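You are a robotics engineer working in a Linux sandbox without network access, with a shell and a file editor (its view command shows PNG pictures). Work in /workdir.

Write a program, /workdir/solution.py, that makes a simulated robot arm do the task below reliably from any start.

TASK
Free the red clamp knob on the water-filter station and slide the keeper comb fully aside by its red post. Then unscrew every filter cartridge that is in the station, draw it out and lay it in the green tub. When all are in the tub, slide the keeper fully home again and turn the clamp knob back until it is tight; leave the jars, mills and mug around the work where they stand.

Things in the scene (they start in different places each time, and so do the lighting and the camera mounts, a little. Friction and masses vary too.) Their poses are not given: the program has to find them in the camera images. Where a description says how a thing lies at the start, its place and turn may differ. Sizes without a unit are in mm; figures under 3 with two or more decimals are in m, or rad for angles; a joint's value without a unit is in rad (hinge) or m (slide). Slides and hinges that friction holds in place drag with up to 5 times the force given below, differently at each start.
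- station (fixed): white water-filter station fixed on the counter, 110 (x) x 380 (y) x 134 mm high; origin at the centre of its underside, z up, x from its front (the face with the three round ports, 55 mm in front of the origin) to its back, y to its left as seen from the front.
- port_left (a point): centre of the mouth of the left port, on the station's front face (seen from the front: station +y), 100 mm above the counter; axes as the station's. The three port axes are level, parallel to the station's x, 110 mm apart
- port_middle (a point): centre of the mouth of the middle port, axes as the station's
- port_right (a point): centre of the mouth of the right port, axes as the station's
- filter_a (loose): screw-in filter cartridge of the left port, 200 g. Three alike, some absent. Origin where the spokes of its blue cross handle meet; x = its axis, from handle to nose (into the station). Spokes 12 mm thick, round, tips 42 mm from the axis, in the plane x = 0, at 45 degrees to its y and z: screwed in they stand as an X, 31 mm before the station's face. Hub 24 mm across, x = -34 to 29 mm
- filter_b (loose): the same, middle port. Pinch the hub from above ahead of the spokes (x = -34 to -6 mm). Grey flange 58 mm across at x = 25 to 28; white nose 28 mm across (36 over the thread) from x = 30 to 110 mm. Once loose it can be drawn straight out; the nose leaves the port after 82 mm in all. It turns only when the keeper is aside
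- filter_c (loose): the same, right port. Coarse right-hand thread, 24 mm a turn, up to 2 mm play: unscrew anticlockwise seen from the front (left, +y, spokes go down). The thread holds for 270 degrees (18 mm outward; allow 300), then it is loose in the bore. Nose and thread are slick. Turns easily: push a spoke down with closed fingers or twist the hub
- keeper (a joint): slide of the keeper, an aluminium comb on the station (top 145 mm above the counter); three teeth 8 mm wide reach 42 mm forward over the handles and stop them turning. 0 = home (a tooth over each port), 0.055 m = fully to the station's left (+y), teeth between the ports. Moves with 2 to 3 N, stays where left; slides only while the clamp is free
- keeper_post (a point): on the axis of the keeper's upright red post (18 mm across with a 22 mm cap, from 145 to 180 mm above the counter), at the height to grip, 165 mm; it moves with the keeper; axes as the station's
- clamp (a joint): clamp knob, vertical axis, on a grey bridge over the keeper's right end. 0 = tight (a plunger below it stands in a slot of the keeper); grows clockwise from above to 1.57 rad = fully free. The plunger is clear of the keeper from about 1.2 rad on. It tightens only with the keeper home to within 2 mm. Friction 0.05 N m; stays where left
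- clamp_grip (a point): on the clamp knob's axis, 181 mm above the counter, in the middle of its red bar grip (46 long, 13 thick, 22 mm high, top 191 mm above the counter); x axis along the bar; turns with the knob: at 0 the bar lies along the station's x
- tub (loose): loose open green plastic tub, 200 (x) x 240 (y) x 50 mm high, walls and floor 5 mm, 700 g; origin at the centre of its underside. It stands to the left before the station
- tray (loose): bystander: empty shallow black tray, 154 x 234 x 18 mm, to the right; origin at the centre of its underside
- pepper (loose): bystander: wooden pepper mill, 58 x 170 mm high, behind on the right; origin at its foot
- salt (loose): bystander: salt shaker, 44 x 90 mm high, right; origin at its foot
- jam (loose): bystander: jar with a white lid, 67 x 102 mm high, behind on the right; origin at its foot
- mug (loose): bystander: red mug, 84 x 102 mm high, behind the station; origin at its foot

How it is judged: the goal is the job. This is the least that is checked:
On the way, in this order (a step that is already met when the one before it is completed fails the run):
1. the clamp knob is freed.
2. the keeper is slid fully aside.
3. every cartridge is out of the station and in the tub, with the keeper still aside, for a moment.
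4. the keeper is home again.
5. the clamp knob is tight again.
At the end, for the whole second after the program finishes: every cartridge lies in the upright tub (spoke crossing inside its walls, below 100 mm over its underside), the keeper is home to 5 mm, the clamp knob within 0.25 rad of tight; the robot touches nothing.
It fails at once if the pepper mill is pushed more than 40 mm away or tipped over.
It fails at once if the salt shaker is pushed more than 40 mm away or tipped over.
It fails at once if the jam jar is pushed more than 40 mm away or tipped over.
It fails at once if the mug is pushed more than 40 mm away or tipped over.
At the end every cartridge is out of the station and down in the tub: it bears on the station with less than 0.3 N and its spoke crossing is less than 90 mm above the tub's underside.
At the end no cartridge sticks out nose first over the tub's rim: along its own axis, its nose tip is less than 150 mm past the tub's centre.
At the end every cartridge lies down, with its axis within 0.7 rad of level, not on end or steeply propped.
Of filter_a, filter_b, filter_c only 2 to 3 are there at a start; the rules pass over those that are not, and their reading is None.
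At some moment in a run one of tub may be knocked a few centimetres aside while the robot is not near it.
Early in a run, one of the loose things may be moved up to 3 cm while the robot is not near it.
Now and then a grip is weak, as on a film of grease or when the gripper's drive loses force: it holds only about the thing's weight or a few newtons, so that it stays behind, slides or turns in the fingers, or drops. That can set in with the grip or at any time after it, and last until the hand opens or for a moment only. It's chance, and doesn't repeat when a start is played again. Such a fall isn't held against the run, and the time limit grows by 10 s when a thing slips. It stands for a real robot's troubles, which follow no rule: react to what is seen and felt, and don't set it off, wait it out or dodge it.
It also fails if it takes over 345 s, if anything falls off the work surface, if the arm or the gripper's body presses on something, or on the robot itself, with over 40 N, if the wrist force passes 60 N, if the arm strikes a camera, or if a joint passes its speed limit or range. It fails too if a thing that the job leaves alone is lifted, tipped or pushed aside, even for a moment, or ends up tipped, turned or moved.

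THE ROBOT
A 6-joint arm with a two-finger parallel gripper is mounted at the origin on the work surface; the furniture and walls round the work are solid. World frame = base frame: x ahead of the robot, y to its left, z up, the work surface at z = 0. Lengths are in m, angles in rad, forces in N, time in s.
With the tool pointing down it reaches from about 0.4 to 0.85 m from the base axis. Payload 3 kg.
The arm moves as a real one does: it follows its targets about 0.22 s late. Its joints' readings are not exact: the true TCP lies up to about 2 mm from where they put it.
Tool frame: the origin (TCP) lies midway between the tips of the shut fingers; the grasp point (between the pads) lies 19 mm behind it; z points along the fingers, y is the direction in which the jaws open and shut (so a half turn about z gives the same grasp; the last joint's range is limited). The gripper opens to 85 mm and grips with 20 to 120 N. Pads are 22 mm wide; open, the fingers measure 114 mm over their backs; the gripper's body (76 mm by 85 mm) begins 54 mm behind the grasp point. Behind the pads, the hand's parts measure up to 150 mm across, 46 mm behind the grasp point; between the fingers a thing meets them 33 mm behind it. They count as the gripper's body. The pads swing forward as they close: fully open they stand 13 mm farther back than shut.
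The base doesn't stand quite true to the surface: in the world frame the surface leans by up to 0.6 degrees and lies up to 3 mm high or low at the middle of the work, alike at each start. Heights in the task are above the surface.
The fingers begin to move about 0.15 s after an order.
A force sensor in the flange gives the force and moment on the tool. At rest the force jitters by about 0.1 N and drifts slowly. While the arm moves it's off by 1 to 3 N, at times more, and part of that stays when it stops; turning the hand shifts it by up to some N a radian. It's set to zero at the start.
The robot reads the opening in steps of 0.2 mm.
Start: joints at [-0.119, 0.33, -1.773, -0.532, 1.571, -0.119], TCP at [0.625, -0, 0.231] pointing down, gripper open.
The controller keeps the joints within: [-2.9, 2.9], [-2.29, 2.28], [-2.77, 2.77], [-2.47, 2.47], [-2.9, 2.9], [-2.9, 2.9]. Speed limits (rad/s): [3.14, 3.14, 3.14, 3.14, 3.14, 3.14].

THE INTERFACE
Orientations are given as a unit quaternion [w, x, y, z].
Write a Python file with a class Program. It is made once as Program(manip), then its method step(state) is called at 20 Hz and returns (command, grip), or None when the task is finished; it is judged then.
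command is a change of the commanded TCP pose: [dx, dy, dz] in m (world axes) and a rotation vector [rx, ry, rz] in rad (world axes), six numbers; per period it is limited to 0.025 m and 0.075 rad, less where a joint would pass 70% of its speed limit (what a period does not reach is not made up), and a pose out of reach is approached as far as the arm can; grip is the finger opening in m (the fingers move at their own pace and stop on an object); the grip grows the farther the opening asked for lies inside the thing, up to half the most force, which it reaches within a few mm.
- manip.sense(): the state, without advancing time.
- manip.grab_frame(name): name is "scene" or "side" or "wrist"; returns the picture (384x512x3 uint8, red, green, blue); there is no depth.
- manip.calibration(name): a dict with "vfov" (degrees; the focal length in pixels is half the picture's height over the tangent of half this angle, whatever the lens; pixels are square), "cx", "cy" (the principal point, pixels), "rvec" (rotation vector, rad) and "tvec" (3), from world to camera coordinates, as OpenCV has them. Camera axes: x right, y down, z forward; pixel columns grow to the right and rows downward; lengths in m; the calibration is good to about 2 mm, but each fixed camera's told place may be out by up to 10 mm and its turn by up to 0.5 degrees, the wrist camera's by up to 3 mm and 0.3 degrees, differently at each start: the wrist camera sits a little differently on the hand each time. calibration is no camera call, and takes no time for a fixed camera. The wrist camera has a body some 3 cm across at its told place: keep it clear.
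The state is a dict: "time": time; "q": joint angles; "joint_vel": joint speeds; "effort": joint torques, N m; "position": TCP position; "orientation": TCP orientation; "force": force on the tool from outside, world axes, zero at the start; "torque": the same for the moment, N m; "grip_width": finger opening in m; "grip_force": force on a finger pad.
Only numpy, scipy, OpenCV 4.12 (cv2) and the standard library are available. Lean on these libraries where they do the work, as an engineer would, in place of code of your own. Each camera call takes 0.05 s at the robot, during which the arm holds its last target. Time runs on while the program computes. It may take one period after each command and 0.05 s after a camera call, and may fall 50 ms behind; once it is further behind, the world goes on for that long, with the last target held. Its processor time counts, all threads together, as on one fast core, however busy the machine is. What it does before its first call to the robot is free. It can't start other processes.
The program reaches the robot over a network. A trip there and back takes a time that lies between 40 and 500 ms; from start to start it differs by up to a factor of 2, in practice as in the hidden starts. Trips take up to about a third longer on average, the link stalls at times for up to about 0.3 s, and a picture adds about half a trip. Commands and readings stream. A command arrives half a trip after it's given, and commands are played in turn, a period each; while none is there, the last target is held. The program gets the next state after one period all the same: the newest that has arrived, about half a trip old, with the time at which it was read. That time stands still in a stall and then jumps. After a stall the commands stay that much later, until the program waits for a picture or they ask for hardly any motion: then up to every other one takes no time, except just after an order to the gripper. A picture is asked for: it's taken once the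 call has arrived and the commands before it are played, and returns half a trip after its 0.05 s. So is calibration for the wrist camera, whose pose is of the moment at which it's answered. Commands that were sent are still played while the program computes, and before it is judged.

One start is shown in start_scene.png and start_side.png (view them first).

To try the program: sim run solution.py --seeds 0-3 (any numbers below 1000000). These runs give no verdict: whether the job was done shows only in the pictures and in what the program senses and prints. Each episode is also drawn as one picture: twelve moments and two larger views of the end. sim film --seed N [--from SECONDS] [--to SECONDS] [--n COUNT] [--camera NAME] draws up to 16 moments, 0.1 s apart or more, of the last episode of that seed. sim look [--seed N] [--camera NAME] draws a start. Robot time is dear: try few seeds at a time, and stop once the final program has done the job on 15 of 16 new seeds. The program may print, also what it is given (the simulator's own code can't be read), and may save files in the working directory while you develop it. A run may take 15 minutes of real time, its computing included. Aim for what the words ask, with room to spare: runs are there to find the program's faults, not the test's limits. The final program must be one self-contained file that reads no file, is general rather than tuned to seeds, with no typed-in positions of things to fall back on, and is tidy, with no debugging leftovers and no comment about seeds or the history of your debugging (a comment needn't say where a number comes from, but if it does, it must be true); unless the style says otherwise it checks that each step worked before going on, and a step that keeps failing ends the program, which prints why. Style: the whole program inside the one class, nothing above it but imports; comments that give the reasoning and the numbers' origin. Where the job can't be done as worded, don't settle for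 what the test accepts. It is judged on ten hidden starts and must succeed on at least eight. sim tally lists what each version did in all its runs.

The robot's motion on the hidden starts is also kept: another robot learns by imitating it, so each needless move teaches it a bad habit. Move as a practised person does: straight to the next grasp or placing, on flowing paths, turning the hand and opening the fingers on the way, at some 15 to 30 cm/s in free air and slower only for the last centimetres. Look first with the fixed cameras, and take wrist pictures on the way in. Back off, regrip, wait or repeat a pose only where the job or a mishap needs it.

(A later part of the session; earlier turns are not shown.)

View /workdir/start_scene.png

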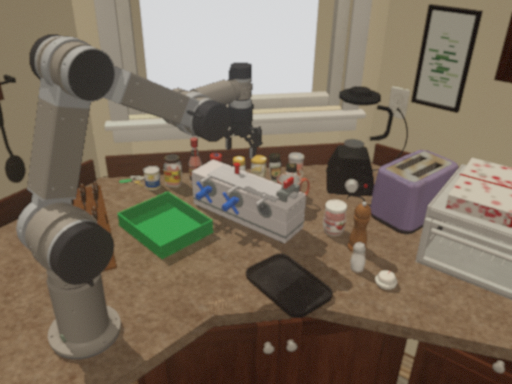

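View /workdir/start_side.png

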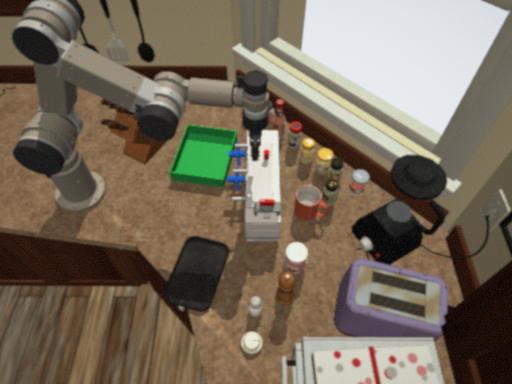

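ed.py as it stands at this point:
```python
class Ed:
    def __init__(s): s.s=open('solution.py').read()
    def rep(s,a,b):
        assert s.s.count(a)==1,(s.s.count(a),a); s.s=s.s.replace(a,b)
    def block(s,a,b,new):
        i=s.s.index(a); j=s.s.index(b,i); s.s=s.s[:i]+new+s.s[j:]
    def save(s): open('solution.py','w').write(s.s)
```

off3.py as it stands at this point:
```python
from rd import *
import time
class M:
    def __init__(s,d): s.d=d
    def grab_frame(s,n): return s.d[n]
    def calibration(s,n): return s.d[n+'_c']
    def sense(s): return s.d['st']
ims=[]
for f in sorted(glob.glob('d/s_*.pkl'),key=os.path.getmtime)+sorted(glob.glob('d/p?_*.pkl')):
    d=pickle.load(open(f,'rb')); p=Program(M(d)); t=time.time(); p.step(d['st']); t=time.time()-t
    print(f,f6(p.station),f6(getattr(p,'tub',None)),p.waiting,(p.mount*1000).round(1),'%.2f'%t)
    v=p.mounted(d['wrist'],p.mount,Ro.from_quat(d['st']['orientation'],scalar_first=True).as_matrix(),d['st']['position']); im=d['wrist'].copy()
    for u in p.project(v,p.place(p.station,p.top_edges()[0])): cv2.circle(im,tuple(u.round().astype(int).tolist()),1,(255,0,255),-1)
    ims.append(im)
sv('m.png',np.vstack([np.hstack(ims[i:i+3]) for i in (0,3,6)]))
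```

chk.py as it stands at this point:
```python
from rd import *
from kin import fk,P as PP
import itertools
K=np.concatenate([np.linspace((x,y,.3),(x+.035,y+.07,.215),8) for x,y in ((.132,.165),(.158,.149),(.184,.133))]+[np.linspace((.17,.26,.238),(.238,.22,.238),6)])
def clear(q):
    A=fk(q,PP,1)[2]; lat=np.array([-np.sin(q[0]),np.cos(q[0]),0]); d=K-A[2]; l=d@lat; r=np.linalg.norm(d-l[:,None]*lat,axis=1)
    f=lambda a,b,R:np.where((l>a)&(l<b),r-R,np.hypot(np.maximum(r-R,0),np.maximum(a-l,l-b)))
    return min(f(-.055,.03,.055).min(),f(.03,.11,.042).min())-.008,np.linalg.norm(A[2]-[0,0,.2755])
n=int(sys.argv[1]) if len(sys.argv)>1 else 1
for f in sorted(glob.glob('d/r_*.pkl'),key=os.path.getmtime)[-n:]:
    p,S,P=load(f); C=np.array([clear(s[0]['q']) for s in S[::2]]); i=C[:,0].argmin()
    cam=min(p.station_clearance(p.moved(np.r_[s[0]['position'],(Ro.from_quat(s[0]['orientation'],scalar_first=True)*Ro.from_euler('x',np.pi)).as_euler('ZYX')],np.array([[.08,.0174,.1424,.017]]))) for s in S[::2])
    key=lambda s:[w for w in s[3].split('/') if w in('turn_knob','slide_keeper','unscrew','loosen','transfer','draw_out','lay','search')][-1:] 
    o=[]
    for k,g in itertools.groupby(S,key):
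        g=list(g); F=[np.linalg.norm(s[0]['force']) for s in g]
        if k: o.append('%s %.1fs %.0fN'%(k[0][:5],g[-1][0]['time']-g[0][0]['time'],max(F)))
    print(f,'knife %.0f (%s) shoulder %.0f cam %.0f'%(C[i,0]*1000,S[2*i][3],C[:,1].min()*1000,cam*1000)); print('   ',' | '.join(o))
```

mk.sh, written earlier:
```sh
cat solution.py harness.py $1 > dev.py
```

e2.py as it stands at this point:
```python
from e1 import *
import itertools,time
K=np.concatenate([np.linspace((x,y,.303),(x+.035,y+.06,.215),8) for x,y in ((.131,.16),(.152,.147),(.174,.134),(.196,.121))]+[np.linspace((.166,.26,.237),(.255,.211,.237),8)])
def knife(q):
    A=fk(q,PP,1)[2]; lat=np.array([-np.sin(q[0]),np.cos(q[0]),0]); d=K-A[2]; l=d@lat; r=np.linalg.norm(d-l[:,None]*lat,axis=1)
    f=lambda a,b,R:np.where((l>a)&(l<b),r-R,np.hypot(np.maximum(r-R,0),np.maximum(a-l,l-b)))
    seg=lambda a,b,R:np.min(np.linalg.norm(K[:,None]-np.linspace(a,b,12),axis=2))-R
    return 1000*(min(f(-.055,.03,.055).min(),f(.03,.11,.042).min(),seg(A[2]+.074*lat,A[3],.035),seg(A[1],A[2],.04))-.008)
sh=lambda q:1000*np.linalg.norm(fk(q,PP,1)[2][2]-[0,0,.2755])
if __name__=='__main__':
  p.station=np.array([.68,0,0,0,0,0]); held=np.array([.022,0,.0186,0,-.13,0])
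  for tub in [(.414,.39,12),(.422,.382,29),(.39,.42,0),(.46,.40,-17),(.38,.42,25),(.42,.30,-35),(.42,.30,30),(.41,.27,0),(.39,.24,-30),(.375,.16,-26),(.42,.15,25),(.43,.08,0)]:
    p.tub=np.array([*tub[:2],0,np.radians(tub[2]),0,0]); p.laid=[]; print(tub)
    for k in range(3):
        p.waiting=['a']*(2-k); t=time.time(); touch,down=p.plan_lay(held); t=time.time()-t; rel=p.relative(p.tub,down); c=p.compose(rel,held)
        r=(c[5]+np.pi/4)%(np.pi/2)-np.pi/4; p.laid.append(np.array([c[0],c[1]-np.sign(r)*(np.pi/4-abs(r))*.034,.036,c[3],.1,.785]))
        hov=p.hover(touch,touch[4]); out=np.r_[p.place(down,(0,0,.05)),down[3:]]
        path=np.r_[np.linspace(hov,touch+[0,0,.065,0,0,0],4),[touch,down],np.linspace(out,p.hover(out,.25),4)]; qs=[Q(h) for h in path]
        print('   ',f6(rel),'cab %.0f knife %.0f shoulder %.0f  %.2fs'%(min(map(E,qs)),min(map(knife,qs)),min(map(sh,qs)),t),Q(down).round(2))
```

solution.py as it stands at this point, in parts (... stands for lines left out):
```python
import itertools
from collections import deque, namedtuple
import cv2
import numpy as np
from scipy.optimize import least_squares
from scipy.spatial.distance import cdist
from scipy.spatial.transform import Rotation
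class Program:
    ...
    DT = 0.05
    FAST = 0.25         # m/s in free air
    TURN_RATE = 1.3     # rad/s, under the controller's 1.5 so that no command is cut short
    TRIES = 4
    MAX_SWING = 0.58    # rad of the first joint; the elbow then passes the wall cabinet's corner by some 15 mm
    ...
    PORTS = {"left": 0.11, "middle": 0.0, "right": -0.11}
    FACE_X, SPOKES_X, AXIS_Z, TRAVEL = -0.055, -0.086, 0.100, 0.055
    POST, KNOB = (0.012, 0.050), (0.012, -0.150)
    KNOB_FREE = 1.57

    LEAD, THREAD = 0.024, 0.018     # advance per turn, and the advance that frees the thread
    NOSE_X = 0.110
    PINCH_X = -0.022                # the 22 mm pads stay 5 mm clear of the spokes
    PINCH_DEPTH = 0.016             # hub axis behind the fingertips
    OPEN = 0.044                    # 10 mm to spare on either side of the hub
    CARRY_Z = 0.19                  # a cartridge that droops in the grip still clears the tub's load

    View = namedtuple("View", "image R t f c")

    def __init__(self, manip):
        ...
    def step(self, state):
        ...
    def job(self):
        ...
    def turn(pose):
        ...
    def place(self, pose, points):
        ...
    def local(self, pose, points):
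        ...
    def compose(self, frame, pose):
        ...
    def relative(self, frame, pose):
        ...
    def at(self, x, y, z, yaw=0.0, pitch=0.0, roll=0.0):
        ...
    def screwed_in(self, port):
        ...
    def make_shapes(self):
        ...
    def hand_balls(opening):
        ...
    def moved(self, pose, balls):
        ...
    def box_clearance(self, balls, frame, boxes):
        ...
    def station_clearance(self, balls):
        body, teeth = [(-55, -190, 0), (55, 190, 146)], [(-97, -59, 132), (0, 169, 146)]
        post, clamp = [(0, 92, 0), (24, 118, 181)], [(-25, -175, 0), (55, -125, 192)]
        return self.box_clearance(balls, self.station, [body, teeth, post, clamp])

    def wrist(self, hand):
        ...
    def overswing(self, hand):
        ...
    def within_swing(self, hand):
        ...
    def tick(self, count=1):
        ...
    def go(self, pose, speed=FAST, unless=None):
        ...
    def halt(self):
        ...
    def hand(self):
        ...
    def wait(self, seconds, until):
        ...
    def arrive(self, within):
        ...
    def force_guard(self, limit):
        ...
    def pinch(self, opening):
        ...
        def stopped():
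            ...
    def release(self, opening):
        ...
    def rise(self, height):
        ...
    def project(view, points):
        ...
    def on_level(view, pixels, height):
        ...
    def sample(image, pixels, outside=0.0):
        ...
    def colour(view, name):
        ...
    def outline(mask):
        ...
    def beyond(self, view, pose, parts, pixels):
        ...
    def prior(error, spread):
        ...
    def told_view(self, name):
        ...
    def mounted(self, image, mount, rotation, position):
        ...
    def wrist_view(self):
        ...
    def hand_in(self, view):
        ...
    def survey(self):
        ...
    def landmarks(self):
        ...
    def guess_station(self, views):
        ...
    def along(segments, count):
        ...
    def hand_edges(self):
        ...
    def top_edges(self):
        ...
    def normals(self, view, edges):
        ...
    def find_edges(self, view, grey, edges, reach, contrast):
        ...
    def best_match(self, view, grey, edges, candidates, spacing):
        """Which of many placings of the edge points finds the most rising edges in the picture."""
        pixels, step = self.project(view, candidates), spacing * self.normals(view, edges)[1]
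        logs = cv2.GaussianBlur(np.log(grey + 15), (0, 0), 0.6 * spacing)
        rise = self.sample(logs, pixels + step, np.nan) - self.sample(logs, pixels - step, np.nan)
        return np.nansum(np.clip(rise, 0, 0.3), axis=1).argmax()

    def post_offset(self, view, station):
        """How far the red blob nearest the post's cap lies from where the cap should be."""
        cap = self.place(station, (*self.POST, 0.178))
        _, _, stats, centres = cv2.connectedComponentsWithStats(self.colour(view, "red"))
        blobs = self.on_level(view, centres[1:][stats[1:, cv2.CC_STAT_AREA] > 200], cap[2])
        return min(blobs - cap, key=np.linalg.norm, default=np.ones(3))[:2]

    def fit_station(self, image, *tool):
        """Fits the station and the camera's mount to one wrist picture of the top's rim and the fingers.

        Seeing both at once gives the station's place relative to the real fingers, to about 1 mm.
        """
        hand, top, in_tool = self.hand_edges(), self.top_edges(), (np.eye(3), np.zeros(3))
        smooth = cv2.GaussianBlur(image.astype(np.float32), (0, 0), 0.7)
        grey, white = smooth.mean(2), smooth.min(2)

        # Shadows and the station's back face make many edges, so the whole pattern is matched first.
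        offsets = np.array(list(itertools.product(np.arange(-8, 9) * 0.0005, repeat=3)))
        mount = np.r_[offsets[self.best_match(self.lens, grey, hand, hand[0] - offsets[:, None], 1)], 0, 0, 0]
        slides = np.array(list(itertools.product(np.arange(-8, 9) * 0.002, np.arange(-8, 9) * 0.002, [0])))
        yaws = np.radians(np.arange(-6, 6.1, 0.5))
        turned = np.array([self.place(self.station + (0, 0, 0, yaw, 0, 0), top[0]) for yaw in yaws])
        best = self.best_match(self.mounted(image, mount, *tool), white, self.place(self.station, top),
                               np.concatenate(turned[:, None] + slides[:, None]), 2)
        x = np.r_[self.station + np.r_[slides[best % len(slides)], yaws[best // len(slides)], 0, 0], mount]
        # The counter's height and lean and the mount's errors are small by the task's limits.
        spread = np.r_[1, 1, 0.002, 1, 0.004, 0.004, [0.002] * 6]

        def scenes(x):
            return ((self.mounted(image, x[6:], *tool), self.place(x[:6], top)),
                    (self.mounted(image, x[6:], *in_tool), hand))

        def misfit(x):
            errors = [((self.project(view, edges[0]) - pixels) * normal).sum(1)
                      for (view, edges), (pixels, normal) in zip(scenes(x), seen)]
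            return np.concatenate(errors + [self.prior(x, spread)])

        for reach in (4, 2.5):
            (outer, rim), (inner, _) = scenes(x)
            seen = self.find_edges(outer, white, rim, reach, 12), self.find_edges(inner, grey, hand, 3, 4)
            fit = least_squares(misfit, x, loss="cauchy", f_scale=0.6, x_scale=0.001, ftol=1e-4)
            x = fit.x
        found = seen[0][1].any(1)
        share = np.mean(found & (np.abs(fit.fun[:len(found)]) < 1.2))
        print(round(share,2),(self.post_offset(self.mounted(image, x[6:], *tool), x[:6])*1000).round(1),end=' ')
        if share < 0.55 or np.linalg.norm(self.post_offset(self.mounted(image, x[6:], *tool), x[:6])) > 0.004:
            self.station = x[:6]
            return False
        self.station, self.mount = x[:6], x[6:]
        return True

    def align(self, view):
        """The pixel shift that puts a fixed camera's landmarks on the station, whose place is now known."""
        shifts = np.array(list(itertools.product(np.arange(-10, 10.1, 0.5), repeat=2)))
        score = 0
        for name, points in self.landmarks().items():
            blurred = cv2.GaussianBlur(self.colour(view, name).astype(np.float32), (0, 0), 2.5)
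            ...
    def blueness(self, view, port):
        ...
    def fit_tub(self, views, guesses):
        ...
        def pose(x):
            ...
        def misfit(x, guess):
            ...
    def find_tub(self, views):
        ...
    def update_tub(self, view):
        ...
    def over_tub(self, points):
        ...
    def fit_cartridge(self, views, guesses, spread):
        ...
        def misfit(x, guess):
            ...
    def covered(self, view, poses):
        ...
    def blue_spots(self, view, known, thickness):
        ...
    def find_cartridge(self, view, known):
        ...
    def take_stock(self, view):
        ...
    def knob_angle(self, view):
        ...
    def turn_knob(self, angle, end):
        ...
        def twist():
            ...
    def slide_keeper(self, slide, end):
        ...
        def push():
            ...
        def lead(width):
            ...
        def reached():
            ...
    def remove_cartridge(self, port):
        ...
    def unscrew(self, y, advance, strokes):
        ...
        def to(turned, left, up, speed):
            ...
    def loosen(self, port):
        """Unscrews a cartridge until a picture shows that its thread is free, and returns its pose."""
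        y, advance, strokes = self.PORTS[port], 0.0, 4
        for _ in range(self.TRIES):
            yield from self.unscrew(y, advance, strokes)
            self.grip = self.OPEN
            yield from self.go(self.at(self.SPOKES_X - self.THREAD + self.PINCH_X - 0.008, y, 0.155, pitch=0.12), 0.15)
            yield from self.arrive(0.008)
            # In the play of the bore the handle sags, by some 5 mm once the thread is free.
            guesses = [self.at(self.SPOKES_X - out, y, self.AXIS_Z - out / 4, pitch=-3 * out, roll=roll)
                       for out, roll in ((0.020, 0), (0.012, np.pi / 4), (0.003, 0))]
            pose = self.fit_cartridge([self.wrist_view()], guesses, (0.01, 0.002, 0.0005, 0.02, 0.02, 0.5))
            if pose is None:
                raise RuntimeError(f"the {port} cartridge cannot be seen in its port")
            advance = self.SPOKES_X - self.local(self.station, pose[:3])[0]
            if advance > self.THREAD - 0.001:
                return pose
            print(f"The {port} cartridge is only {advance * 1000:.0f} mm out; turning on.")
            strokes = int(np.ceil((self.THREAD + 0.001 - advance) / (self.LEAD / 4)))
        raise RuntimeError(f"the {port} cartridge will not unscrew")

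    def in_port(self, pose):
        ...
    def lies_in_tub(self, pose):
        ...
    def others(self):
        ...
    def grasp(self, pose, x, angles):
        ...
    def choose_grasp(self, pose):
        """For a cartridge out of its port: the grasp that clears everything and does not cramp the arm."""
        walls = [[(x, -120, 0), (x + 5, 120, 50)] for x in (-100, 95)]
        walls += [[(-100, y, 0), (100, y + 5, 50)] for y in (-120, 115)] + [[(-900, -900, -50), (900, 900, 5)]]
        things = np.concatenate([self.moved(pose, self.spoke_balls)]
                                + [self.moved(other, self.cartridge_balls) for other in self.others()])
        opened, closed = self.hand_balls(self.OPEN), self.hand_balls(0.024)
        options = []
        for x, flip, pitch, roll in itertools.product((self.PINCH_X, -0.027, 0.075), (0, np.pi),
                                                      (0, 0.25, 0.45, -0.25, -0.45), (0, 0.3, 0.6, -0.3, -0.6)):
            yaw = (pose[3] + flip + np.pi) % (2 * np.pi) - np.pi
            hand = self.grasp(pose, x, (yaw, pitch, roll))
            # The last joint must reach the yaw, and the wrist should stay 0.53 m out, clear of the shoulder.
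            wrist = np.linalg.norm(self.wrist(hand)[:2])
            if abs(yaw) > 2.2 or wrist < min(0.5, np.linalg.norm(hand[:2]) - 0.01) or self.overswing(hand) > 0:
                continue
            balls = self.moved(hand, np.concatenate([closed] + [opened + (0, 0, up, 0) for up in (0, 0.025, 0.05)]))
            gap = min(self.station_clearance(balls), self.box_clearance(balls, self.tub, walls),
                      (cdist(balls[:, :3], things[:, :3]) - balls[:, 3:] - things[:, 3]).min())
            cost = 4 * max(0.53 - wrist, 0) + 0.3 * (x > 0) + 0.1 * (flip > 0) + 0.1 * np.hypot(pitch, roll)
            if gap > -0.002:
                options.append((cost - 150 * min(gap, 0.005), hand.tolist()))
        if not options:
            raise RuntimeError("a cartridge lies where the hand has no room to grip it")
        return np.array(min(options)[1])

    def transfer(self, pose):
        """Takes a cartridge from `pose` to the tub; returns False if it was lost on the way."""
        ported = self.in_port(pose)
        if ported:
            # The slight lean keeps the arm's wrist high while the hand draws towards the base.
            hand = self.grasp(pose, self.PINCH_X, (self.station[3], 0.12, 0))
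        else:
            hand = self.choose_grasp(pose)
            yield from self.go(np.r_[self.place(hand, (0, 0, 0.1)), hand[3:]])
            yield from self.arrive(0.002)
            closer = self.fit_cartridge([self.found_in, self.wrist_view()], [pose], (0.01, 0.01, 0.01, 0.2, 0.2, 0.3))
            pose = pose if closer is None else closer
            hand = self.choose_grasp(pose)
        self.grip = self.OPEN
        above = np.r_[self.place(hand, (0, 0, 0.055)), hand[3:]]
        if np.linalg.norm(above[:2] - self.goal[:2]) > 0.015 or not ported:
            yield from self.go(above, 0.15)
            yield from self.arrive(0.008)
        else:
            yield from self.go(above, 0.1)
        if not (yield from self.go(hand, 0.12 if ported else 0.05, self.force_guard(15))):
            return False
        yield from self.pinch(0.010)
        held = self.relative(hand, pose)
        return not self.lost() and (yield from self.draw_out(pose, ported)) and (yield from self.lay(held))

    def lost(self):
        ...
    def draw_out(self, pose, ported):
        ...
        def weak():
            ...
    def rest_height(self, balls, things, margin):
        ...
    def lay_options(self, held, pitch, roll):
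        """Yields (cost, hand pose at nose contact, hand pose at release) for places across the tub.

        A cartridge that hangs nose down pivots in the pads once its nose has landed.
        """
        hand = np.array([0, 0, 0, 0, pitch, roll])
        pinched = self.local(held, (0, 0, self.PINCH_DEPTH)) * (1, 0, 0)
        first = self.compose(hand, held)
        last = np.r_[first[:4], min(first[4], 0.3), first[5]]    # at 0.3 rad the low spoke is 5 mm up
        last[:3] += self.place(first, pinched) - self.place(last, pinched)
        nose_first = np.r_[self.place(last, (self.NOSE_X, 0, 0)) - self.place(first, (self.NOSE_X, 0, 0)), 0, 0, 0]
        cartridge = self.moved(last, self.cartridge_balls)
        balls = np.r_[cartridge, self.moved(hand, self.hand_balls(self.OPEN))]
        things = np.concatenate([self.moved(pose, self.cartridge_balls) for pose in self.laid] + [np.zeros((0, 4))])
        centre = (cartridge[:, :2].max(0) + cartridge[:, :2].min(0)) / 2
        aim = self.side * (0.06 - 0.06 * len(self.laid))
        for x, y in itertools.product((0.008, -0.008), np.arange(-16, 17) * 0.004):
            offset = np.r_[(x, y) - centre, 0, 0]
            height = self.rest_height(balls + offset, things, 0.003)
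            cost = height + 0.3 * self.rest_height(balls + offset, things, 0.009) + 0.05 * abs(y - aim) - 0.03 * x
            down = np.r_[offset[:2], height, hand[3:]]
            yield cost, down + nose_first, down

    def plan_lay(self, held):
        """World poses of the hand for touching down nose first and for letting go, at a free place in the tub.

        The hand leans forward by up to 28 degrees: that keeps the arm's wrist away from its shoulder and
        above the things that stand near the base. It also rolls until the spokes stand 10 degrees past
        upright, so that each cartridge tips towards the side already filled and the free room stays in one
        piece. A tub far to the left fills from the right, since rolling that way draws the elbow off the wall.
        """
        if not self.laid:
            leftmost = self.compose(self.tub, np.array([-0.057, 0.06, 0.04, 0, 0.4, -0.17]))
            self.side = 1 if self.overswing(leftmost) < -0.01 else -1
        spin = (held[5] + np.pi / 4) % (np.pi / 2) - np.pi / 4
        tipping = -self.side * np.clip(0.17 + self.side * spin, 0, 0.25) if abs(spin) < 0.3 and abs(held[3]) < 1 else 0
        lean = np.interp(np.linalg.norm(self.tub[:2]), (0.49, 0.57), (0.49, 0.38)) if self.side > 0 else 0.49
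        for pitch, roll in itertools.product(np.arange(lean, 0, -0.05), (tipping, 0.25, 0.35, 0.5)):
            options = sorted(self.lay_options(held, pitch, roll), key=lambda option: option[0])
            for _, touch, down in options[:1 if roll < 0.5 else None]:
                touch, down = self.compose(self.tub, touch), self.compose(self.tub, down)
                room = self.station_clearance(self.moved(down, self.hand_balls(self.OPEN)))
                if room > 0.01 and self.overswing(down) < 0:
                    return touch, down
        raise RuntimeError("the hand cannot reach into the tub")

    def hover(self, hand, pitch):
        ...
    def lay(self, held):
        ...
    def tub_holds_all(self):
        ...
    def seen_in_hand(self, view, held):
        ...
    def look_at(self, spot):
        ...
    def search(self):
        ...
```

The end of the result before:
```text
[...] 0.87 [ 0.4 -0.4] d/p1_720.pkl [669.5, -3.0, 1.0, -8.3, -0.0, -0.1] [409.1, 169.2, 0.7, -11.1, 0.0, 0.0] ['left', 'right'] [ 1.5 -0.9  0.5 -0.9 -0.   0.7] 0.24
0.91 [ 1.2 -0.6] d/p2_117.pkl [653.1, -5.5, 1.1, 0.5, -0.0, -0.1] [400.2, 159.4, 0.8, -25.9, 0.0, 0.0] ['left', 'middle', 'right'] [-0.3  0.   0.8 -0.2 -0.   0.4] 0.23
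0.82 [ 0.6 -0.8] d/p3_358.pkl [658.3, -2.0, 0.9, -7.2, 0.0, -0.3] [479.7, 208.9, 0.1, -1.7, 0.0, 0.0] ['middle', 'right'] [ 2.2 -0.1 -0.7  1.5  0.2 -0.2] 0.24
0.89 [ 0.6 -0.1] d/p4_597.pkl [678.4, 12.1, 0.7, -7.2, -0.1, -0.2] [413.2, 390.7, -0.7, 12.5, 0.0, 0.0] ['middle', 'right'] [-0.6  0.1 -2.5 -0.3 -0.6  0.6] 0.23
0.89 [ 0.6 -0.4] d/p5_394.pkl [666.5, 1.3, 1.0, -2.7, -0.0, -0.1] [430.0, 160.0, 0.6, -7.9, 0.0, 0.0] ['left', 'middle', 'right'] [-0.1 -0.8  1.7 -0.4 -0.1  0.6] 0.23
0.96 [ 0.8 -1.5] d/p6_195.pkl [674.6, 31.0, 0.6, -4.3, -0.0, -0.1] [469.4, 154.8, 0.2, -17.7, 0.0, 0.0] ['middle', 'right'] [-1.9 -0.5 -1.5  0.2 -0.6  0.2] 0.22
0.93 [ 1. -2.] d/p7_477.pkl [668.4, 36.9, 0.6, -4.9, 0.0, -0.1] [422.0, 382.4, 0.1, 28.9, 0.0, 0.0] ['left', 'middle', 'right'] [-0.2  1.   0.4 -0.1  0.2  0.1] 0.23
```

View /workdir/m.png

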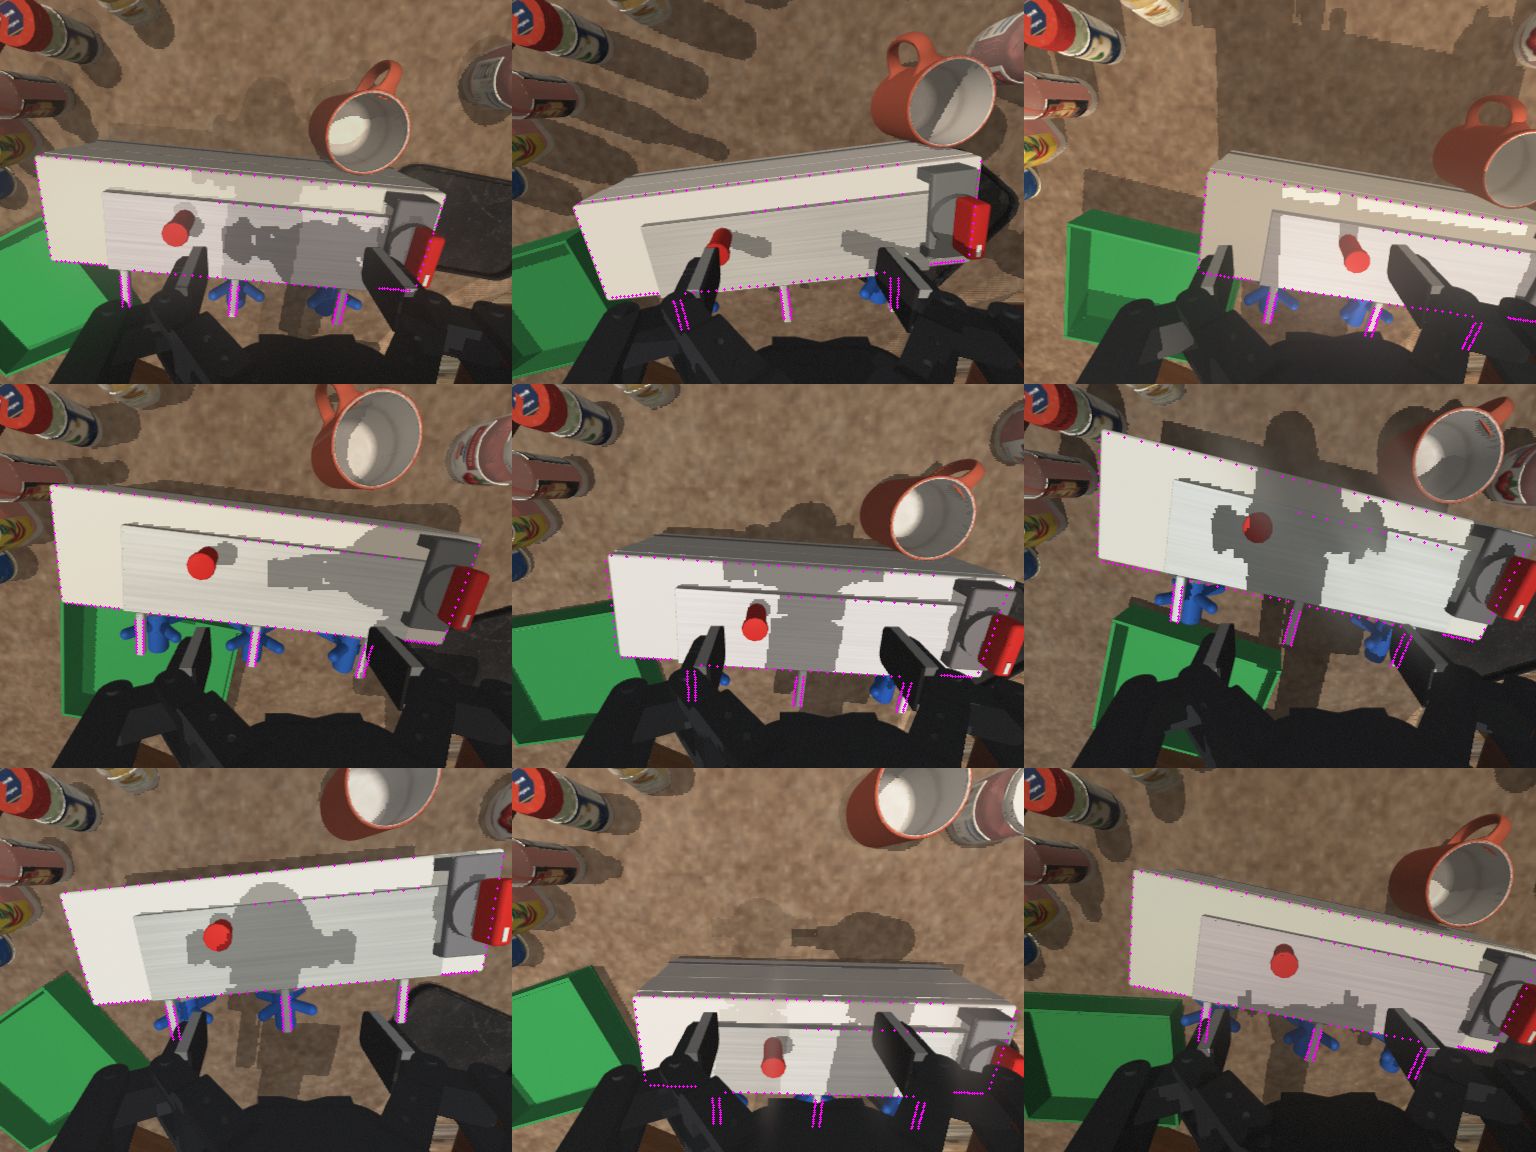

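```bash
cd /workdir && python3 - <<'E'
from ed import Ed
e=Ed()
e.block('    def post_offset','    def fit_station','')
e.block('        found = seen[0][1].any(1)','    def align','''        self.station, self.mount = x[:6], x[6:]
        pixels, normal = seen[0]
        fitting = normal.any(1) & (np.abs(fit.fun[:len(pixels)]) < 1.2)
        in_sight = self.sample(cv2.dilate(grey, np.ones((9, 9))), pixels) > 65    # not behind the black fingers
        crosswise = np.abs(top[1] - top[0])[:, 0] > 0
        print('%.2f'%fitting[in_sight].mean(),fitting[crosswise].sum(), fitting[~crosswise].sum(),end=' ')
        return fitting[in_sight].mean() > 0.6 and min(fitting[crosswise].sum(), fitting[~crosswise].sum()) >= 15

''')
e.rep('''        Seeing both at once gives the station's place relative to the real fingers, to about 1 mm.
''','''        Seeing both at once gives the station's place relative to the real fingers, to about 1 mm.
        Returns whether enough of the rim, along the station and across it, agrees with the fit.
''')
e.save()
E
python3 off3.py | cut -c1-150; cat > e4.py <<'E'
from e2 import *
Q=lambda h: ik(h[:3],p.turn(h)*Ro.from_euler('x',np.pi))[0]
for st in ((.531,-.04,-1.5),(.52,0,0),(.562,-.095,-10),(.585,.007,7),(.621,-.071,-19),(.653,-.006,0)):
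    p.station=np.array([*st[:2],0,np.radians(st[2]),0,0]); print(st)
    for y in(.11,0,-.11):
        o=['sweep %.0f/%.0f'%(sh(q),knife(q)) for q in [Q(p.at(-.108,y-.03,.11))]]
        for pi in(.12,.25,.35,.45):
            a=Q(p.at(-.214,y,.085,0,pi)); b=Q(p.at(-.248,y,.165,0,pi+.15)); o.append('p%.2f clear %.0f/%.0f q3 %.2f lift %.0f/%.0f'%(pi,sh(a),knife(a),a[2],sh(b),knife(b)))
        print('   ',' | '.join(o))
E
python3 e4.py
```

```text
0.91 86 68 d/s_57489746.pkl [591.4, 31.1, 1.1, -5.4, 0.0, -0.2] [423.3, 364.2, 0.3, 25.8, 0.0, 0.0] ['middle', 'right'] [ 1.8  0.6 -0.   0.6  0.5 -0.1
0.86 41 77 d/s_55494747.pkl [585.1, 6.8, 1.3, 7.3, 0.0, -0.2] [402.1, 375.3, 0.4, 16.8, 0.0, 0.0] ['left', 'right'] [1.5 0.2 1.2 0.1 0.3 0.2] 0.26
0.83 55 48 d/s_62257083.pkl [562.0, -94.7, 1.3, -9.8, 0.0, 0.0] [430.2, 206.0, 1.4, -15.5, 0.0, 0.0] ['left', 'middle'] [ 0.8 -0.5  0.1 -0.9 -0.   0.6
0.94 79 82 d/s_58293136.pkl [630.6, 10.4, 0.7, -6.9, 0.0, -0.2] [448.0, 174.9, 0.4, -12.3, 0.0, 0.0] ['left', 'middle', 'right'] [-0.6 -1.5  0.4 -0.1 
0.85 48 71 d/s_58104605.pkl [580.9, -20.5, 1.1, -3.6, 0.0, -0.1] [430.0, 321.0, 0.4, 9.8, 0.0, 0.0] ['left', 'right'] [-0.7 -2.3  0.1  1.2  0.2 -0. ] 
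0.83 57 76 d/s_55336694.pkl [652.6, -12.4, 0.6, -13.0, 0.0, -0.1] [400.3, 163.2, 0.4, -20.3, 0.0, 0.0] ['left', 'right'] [-2.  -1.4 -0.3  0.1 -0.4  0.
0.91 82 79 d/s_60609619.pkl [653.0, -7.1, 1.0, 5.5, -0.1, -0.1] [414.6, 342.4, 0.1, 32.8, 0.0, 0.0] ['left', 'middle'] [ 1.   0.9 -1.5 -1.2 -0.6  0.6]
0.76 13 52 d/s_60933714.pkl [531.1, -40.4, 1.3, -1.5, 0.1, -0.1] None [] [ 0.5  1.3 -0.4 -0.2  0.2  0.1] 0.18
0.75 44 76 d/s_52350366.pkl [614.2, -34.9, 0.1, -11.7, -0.0, -0.2] [424.0, 297.7, -0.9, -3.2, 0.0, 0.0] ['left', 'middle', 'right'] [-1.1  1.3 -0.9 -0
0.92 88 77 d/p0_414.pkl [665.5, 27.8, 0.8, 4.2, 0.1, -0.0] [452.1, 189.4, 0.9, 2.7, 0.0, 0.0] ['left', 'middle', 'right'] [ 1.   2.1  0.1 -0.8  0.2  0
0.92 74 82 d/p1_720.pkl [669.5, -3.0, 1.0, -8.3, -0.0, -0.1] [409.1, 169.2, 0.7, -11.1, 0.0, 0.0] ['left', 'right'] [ 1.5 -0.9  0.5 -0.9 -0.   0.7] 0.
0.93 79 84 d/p2_117.pkl [653.1, -5.5, 1.1, 0.5, -0.0, -0.1] [400.2, 159.4, 0.8, -25.9, 0.0, 0.0] ['left', 'middle', 'right'] [-0.3  0.   0.8 -0.2 -0. 
0.89 66 81 d/p3_358.pkl [658.3, -2.0, 0.9, -7.2, 0.0, -0.3] [479.7, 208.9, 0.1, -1.7, 0.0, 0.0] ['middle', 'right'] [ 2.2 -0.1 -0.7  1.5  0.2 -0.2] 0.
0.89 85 76 d/p4_597.pkl [678.4, 12.1, 0.7, -7.2, -0.1, -0.2] [413.2, 390.7, -0.7, 12.5, 0.0, 0.0] ['middle', 'right'] [-0.6  0.1 -2.5 -0.3 -0.6  0.6] 
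0.94 80 81 d/p5_394.pkl [666.5, 1.3, 1.0, -2.7, -0.0, -0.1] [430.0, 160.0, 0.6, -7.9, 0.0, 0.0] ['left', 'middle', 'right'] [-0.1 -0.8  1.7 -0.4 -0.1 
0.96 89 83 d/p6_195.pkl [674.6, 31.0, 0.6, -4.3, -0.0, -0.1] [469.4, 154.8, 0.2, -17.7, 0.0, 0.0] ['middle', 'right'] [-1.9 -0.5 -1.5  0.2 -0.6  0.2] 
0.93 86 81 d/p7_477.pkl [668.4, 36.9, 0.6, -4.9, 0.0, -0.1] [422.0, 382.4, 0.1, 28.9, 0.0, 0.0] ['left', 'middle', 'right'] [-0.2  1.   0.4 -0.1  0.2 
(0.531, -0.04, -1.5)
    sweep 199/17 | p0.12 clear 133/10 q3 -2.77 lift 210/84 | p0.25 clear 174/23 q3 -2.64 lift 248/100 | p0.35 clear 207/28 q3 -2.54 lift 276/113 | p0.45 clear 239/40 q3 -2.43 lift 304/128
    sweep 199/62 | p0.12 clear 124/59 q3 -2.80 lift 202/114 | p0.25 clear 166/57 q3 -2.67 lift 239/124 | p0.35 clear 198/61 q3 -2.56 lift 268/135 | p0.45 clear 230/71 q3 -2.46 lift 296/148
    sweep 226/117 | p0.12 clear 145/93 q3 -2.73 lift 211/133 | p0.25 clear 182/97 q3 -2.61 lift 247/149 | p0.35 clear 212/106 q3 -2.52 lift 274/164 | p0.45 clear 242/120 q3 -2.42 lift 302/180
(0.52, 0, 0)
    sweep 191/0 | p0.12 clear 129/-8 q3 -2.78 lift 207/73 | p0.25 clear 170/8 q3 -2.65 lift 244/88 | p0.35 clear 202/23 q3 -2.55 lift 272/101 | p0.45 clear 234/37 q3 -2.45 lift 300/115
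    sweep 185/48 | p0.12 clear 113/49 q3 -2.84 lift 196/105 | p0.25 clear 155/48 q3 -2.70 lift 233/118 | p0.35 clear 188/49 q3 -2.60 lift 260/129 | p0.45 clear 220/56 q3 -2.49 lift 288/138
    sweep 206/94 | p0.12 clear 127/86 q3 -2.79 lift 200/124 | p0.25 clear 166/83 q3 -2.67 lift 235/137 | p0.35 clear 196/88 q3 -2.57 lift 262/150 | p0.45 clear 227/99 q3 -2.47 lift 290/164
(0.562, -0.095, -10)
    sweep 240/38 | p0.12 clear 174/17 q3 -2.64 lift 239/96 | p0.25 clear 214/24 q3 -2.51 lift 279/115 | p0.35 clear 246/42 q3 -2.41 lift 309/132 | p0.45 clear 278/66 q3 -2.30 lift 338/150
    sweep 233/86 | p0.12 clear 158/64 q3 -2.69 lift 227/115 | p0.25 clear 200/67 q3 -2.56 lift 267/135 | p0.35 clear 232/81 q3 -2.45 lift 297/153 | p0.45 clear 265/101 q3 -2.35 lift 326/171
    sweep 251/146 | p0.12 clear 171/102 q3 -2.65 lift 232/147 | p0.25 clear 210/116 q3 -2.53 lift 271/170 | p0.35 clear 241/132 q3 -2.43 lift 300/189 | p0.45 clear 272/152 q3 -2.33 lift 329/209
(0.585, 0.007, 7)
    sweep 244/8 | p0.12 clear 172/5 q3 -2.65 lift 238/90 | p0.25 clear 213/10 q3 -2.52 lift 278/111 | p0.35 clear 246/27 q3 -2.41 lift 308/125 | p0.45 clear 278/51 q3 -2.31 lift 338/141
    sweep 253/62 | p0.12 clear 173/44 q3 -2.64 lift 236/102 | p0.25 clear 214/45 q3 -2.51 lift 276/121 | p0.35 clear 245/58 q3 -2.41 lift 306/138 | p0.45 clear 277/79 q3 -2.31 lift 335/156
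    sweep 285/131 | p0.12 clear 203/86 q3 -2.55 lift 255/133 | p0.25 clear 239/99 q3 -2.43 lift 292/155 | p0.35 clear 268/114 q3 -2.34 lift 320/173 | p0.45 clear 297/134 q3 -2.24 lift 349/193
(0.621, -0.071, -19)
    sweep 315/79 | p0.12 clear 260/12 q3 -2.36 lift 307/100 | p0.25 clear 296/52 q3 -2.25 lift 345/132 | p0.35 clear 324/83 q3 -2.15 lift 374/158 | p0.45 clear 354/114 q3 -2.05 lift 403/183
    sweep 283/93 | p0.12 clear 217/39 q3 -2.50 lift 273/108 | p0.25 clear 256/62 q3 -2.38 lift 313/138 | p0.35 clear 288/89 q3 -2.27 lift 344/163 | p0.45 clear 320/118 q3 -2.17 lift 374/187
    sweep 272/134 | p0.12 clear 197/81 q3 -2.57 lift 257/135 | p0.25 clear 238/101 q3 -2.43 lift 298/164 | p0.35 clear 271/124 q3 -2.33 lift 329/187 | p0.45 clear 303/149 q3 -2.22 lift 359/211
(0.653, -0.006, 0)
    sweep 319/73 | p0.12 clear 249/2 q3 -2.40 lift 300/99 | p0.25 clear 289/44 q3 -2.27 lift 342/131 | p0.35 clear 321/76 q3 -2.16 lift 373/156 | p0.45 clear 353/108 q3 -2.05 lift 404/181
    sweep 315/106 | p0.12 clear 238/42 q3 -2.44 lift 290/113 | p0.25 clear 278/70 q3 -2.30 lift 332/145 | p0.35 clear 310/97 q3 -2.20 lift 363/169 | p0.45 clear 343/127 q3 -2.09 lift 394/194
    sweep 333/164 | p0.12 clear 251/99 q3 -2.39 lift 299/150 | p0.25 clear 290/123 q3 -2.27 lift 339/180 | p0.35 clear 320/147 q3 -2.17 lift 370/204 | p0.45 clear 351/172 q3 -2.06 lift 400/229
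```

```bash
cd /workdir && python3 - <<'E'
from ed import Ed
e=Ed()
e.rep("        print('%.2f'%fitting[in_sight].mean(),fitting[crosswise].sum(), fitting[~crosswise].sum(),end=' ')\n","")
e.rep("fitting[~crosswise].sum()) >= 15","fitting[~crosswise].sum()) >= 12")
e.rep("    PINCH_X = -0.022                # the 22 mm pads stay 5 mm clear of the spokes\n","    PINCH_X = -0.024                # the leaning 22 mm pads stay 5 mm clear of the spokes\n    PINCH_LEAN = 0.25               # unfolds the arm while it draws; more would bring the camera near the post\n")
e.rep("""            yield from self.go(self.at(self.SPOKES_X - self.THREAD + self.PINCH_X - 0.008, y, 0.155, pitch=0.12), 0.15)
""","""            yield from self.go(self.at(self.SPOKES_X - self.THREAD + self.PINCH_X, y, 0.155, 0, self.PINCH_LEAN), 0.15)
""")
e.rep("""            # The slight lean keeps the arm's wrist high while the hand draws towards the base.
            hand = self.grasp(pose, self.PINCH_X, (self.station[3], 0.12, 0))""","""            hand = self.grasp(pose, self.PINCH_X, (self.station[3], self.PINCH_LEAN, 0))""")
e.rep("(self.PINCH_X, -0.027, 0.075)","(self.PINCH_X, -0.028, 0.075)")
e.rep("        return self.box_clearance(balls, self.station, [body, teeth, post, clamp])","""        handles = [[(-120, y - 33, 67), (-55, y + 33, 133)] for y in (1000 * self.PORTS[p] for p in self.waiting)]
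        return self.box_clearance(balls, self.station, [body, teeth, post, clamp, *handles])""")
e.rep("itertools.product((0.008, -0.008), np.arange","itertools.product((0.008, -0.004, -0.016), np.arange")
e.rep("by up to 28 degrees","by up to 30 degrees")
e.rep("[-0.057, 0.06, 0.04, 0, 0.4, -0.17]","[-0.057, 0.06, 0.04, 0, 0.52, -0.17]")
e.block("        lean = np.interp(np.linalg.norm(self.tub","    def hover","""        rolls = (tipping,) if self.side > 0 else (tipping, 0.25, 0.35, 0.5)
        # The hand's angles yield first; only if none will do is the cartridge put in a worse place.
        for slack, pitch, roll in itertools.product((0.001, 1), (0.52, 0.44, 0.36, 0.28, 0.2), rolls):
            options = sorted(self.lay_options(held, pitch, roll), key=lambda option: option[0])
            for cost, touch, down in options:
                if cost < options[0][0] + slack and self.way_is_clear(self.compose(self.tub, down), held):
                    return self.compose(self.tub, touch), self.compose(self.tub, down)
        raise RuntimeError("the hand cannot reach into the tub")

    def way_is_clear(self, down, held):
        \"\"\"The station's teeth and handles can overhang the tub: checks the way down and the way out.\"\"\"
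        if self.overswing(down) > 0:
            return False
        hand = self.hand_balls(self.OPEN)
        loaded = self.moved(down, np.r_[hand, self.moved(held, self.cartridge_balls)])
        swept = [loaded + (0, 0, up, 0) for up in np.arange(6) * 0.02] + [self.moved(down, hand + (0, 0, 0.05, 0))]
        return self.station_clearance(np.concatenate(swept)) > 0.008

""")
e.save()
E
sed -i 's/held=np.array(\[.022,0,.0186,0,-.13,0\])/held=np.array([.0225,0,.022,0,-.3,0])/; s/p.waiting=\[.a.\]\*(2-k)/p.waiting=["middle","right"][k:]/; s/(.43,.08,0)\]/(.43,.08,0),(.5,.08,0),(.5,.12,-20),(.51,.15,0)]/' e2.py;  python3 e2.py | awk '/^\(/{print;next}{print $1,$2,$3,$5,$6,$7,$8,$9,$10,$11,$12,$13}' | paste - - - - | cut -c1-250; sh mk.sh; sim run dev.py --seeds 126; sim run dev.py --seeds 112;  python3 chk.py 2
```

```text
(0.414, 0.39, 12)	[-59.5, -56.3, 38.1, 29.8, 9.7] cab 35 knife 60 shoulder 368 0.01s	[-71.5, 3.7, 38.1, 29.8, 9.7] cab 19 knife 46 shoulder 377 0.02s	[-69.8, 74.5, 40.0, 29.8, 28.6] cab 14 knife 4 shoulder 353 0.11s
(0.422, 0.382, 29)	[-59.5, -56.3, 38.1, 29.8, 9.7] cab 29 knife 89 shoulder 399 0.01s	[-71.5, 3.7, 38.1, 29.8, 9.7] cab 19 knife 68 shoulder 397 0.02s	[-69.8, 74.5, 40.0, 29.8, 28.6] cab 15 knife 44 shoulder 386 0.12s
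(0.39, 0.42, 0)	[-59.5, -56.3, 38.1, 29.8, 9.7] cab 29 knife 28 shoulder 332 0.01s	[-71.3, 1.4, 37.9, 29.8, 14.3] cab 15 knife 4 shoulder 338 0.04s	[-71.5, -20.3, 84.4, 29.8, 9.7] cab 17 knife 59 shoulder 350 0.61s
(0.46, 0.4, -17)	[-59.5, -56.3, 38.1, 29.8, 9.7] cab 38 knife 15 shoulder 338 0.01s	[-71.5, 3.7, 38.1, 29.8, 9.7] cab 20 knife 22 shoulder 374 0.02s	[-71.5, 67.7, 38.1, 29.8, 9.7] cab 14 knife 43 shoulder 425 0.03s
(0.38, 0.42, 25)	[-59.5, -56.3, 38.1, 29.8, 9.7] cab 22 knife 61 shoulder 385 0.01s	[-70.8, 7.5, 37.6, 29.8, 20.1] cab 16 knife 36 shoulder 369 0.06s	[-59.5, -24.3, 88.5, 29.8, 9.7] cab 14 knife 103 shoulder 394 0.59s
(0.42, 0.3, -35)	[-59.5, 56.3, 38.1, 29.8, -9.7] cab 33 knife 71 shoulder 384 0.01s	[-71.5, -3.7, 38.1, 29.8, -9.7] cab 39 knife 45 shoulder 331 0.02s	[-71.5, -67.7, 38.1, 29.8, -9.7] cab 49 knife 9 shoulder 282 0.03s
(0.42, 0.3, 30)	[-59.5, -56.3, 38.1, 29.8, 9.7] cab 52 knife 78 shoulder 360 0.01s	[-71.5, 3.7, 38.1, 29.8, 9.7] cab 42 knife 65 shoulder 352 0.02s	[-71.5, 67.7, 38.1, 29.8, 9.7] cab 23 knife 54 shoulder 359 0.03s
(0.41, 0.27, 0)	[-59.5, 56.3, 38.1, 29.8, -9.7] cab 21 knife 66 shoulder 364 0.01s	[-71.5, -3.7, 38.1, 29.8, -9.7] cab 36 knife 56 shoulder 328 0.02s	[-71.5, -67.7, 38.1, 29.8, -9.7] cab 54 knife 35 shoulder 304 0.03s
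(0.39, 0.24, -30)	[-59.5, 56.3, 38.1, 29.8, -9.7] cab 43 knife 54 shoulder 335 0.01s	[-71.5, -3.7, 38.1, 29.8, -9.7] cab 51 knife 18 shoulder 287 0.02s	[-71.5, -67.7, 38.1, 29.8, -9.7] cab 63 knife -5 shoulder 248 0.03s
(0.375, 0.16, -26)	[-59.5, 56.3, 38.1, 29.8, -9.7] cab 60 knife 38 shoulder 296 0.01s	[-71.5, -3.7, 38.1, 29.8, -9.7] cab 70 knife 6 shoulder 257 0.02s	[-71.5, -67.7, 38.1, 29.8, -9.7] cab 82 knife -3 shoulder 221 0.03s
(0.42, 0.15, 25)	[-59.5, 56.3, 38.1, 29.8, -9.7] cab 44 knife 15 shoulder 299 0.01s	[-71.5, -3.7, 38.1, 29.8, -9.7] cab 61 knife 14 shoulder 281 0.02s	[-71.5, -67.7, 38.1, 29.8, -9.7] cab 76 knife 21 shoulder 281 0.03s
(0.43, 0.08, 0)	[-59.5, 56.3, 38.1, 29.8, -9.7] cab 72 knife 54 shoulder 309 0.01s	[-71.5, -3.7, 38.1, 29.8, -9.7] cab 83 knife 36 shoulder 287 0.02s	[-71.5, -67.7, 38.1, 29.8, -9.7] cab 77 knife 41 shoulder 273 0.03s
(0.5, 0.08, 0)	[-70.7, 56.3, 34.1, 20.6, -9.7] cab 73 knife 53 shoulder 322 0.04s	[-70.7, -7.7, 34.1, 20.6, -9.7] cab 84 knife 46 shoulder 303 0.07s	[-70.7, -67.7, 34.1, 20.6, -9.7] cab 86 knife 53 shoulder 291 0.09s
(0.5, 0.12, -20)	[-83.5, -31.7, 52.4, 29.8, -9.7] cab 84 knife 97 shoulder 327 0.13s	[-83.5, -59.7, 71.2, 29.8, -9.7] cab 88 knife 98 shoulder 316 0.13s	[-83.5, -67.7, 87.4, 29.8, -9.7] cab 88 knife 106 shoulder 313 0.20s
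(0.51, 0.15, 0)	[-59.5, 56.3, 38.1, 29.8, -9.7] cab 62 knife 108 shoulder 392 0.01s	[-83.5, 0.3, 52.4, 29.8, -9.7] cab 71 knife 107 shoulder 357 0.16s	[-59.5, 44.3, 77.5, 29.8, -9.7] cab 64 knife 138 shoulder 388 0.21s
seed 126: ran (84.79 s, 1.46 s of it while the program computed)
  peaks (forces smoothed over 0.04 s; joint_speed as a share of its limit): {'wrist_N': 27.91, 'joint_speed': 0.48}
  printed:
    /workdir/d/r_531_-40.pkl [531, -40, 1, -1, 0, 0] [443, 355, 1, 18, 0, 0] ['left', 'middle', 'right']
    21.1 left out [-21.7   3.3  -5.2] spin -2
       held [23, 0, 24, 0, -19, -2] [22, -1, 24, 0, -18, 0]  tub [423, 411, 1, 20, 0, 0]
       stock 29.7 [[-33, -81, 34, 3, 5, 45]] strays []
    41.5 middle out [-22.9   2.8  -5.2] spin -1
       held [23, 0, 24, -1, -20, -1] [22, -1, 24, 0, -18, 1]  tub [423, 411, 1, 20, 0, 0]
       stock 50.7 [[-47, -34, 35, 3, 4, 46], [-32, -83, 33, 2, 4, 45]] strays []
    63.1 right out [-22.9   2.4  -5. ] spin -0
       held [23, 0, 24, -1, -19, 0] [22, -1, 23, 0, -18, 1]  tub [423, 411, 1, 20, 0, 0]
       stock 73.3 [[-45, -33, 40, 1, 5, 45], [-35, 57, 34, -5, 5, 45], [-28, -79, 40, -4, 5, 44]] strays []
    Done: 3 cartridges in the tub, keeper home, clamp tight.
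seed 126 drawn, picture: /workdir/pics/film_37_126.png
1 run
seed 112: ran (82.16 s, 1.59 s of it while the program computed)
  peaks (forces smoothed over 0.04 s; joint_speed as a share of its limit): {'wrist_N': 21.06, 'joint_speed': 0.43}
  printed:
    /workdir/d/r_631_10.pkl [631, 10, 1, -7, 0, 0] [448, 175, 0, -12, 0, 0] ['left', 'middle', 'right']
    20.4 left out [-21.2   2.4  -5.1] spin -0
       held [23, -1, 24, -1, -19, 0] [22, -1, 24, 0, -18, 0]  tub [451, 175, 0, -12, 0, 0]
       stock 27.9 [[-31, 79, 34, -1, 5, 45]] strays []
    39.3 middle out [-21.9   2.7  -5.1] spin -0
       held [23, -1, 24, -2, -19, 0] [23, -1, 24, -1, -18, 1]  tub [478, 151, 0, -8, 0, 0]
       stock 46.9 [[-34, 71, 58, -42, -22, 33]] strays []
    The middle cartridge is not seen lying in the tub; looking for it.
       stock 48.4 [[-32, 67, 68, -47, -18, 41]] strays []
    It left the hand over the tub and is nowhere outside, so the others must hide it.
    63.5 right out [-23.    1.7  -5.1] spin -0
       held [23, 0, 24, -1, -19, 0] [28, -1, 20, 0, -14, 0]  tub [476, 152, 0, -8, 0, 0]
       stock 71.0 [[-45, -13, 36, -32, 4, 45], [-39, 71, 45, -41, -15, 35], [-53, 56, 43, 8, 14, 38]] strays []
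    Done: 3 cartridges in the tub, keeper home, clamp tight.
seed 112 drawn, picture: /workdir/pics/film_38_112.png
1 run
d/r_531_-40.pkl knife 5 (loosen/loosen/go) shoulder 182 cam 12
    turn_ 6.0s 27N | slide 4.6s 14N | unscr 9.3s 10N | loose 0.9s 2N | trans 2.2s 3N | draw_ 1.3s 11N | lay 4.8s 5N | unscr 10.7s 10N | loose 1.0s 11N | trans 2.2s 2N | draw_ 1.3s 10N | lay 5.6s 4N | unscr 11.3s 7N | loose 1.0s 4N | trans 2.1s 3N | draw_ 1.3s 10N | lay 6.6s 4N | slide 4.5s 28N | turn_ 5.3s 9N
d/r_631_10.pkl knife 64 (transfer/lay/go) shoulder 268 cam 12
    turn_ 5.6s 17N | slide 4.2s 18N | unscr 9.3s 5N | loose 1.0s 10N | trans 2.0s 3N | draw_ 1.3s 13N | lay 4.0s 5N | unscr 10.1s 6N | loose 1.0s 2N | trans 2.1s 4N | draw_ 1.3s 13N | lay 4.1s 5N | searc 4.5s 2N | unscr 10.8s 4N | loose 1.1s 4N | trans 2.0s 3N | draw_ 1.3s 7N | lay 4.0s 4N | slide 4.2s 22N | turn_ 5.3s 8N
```

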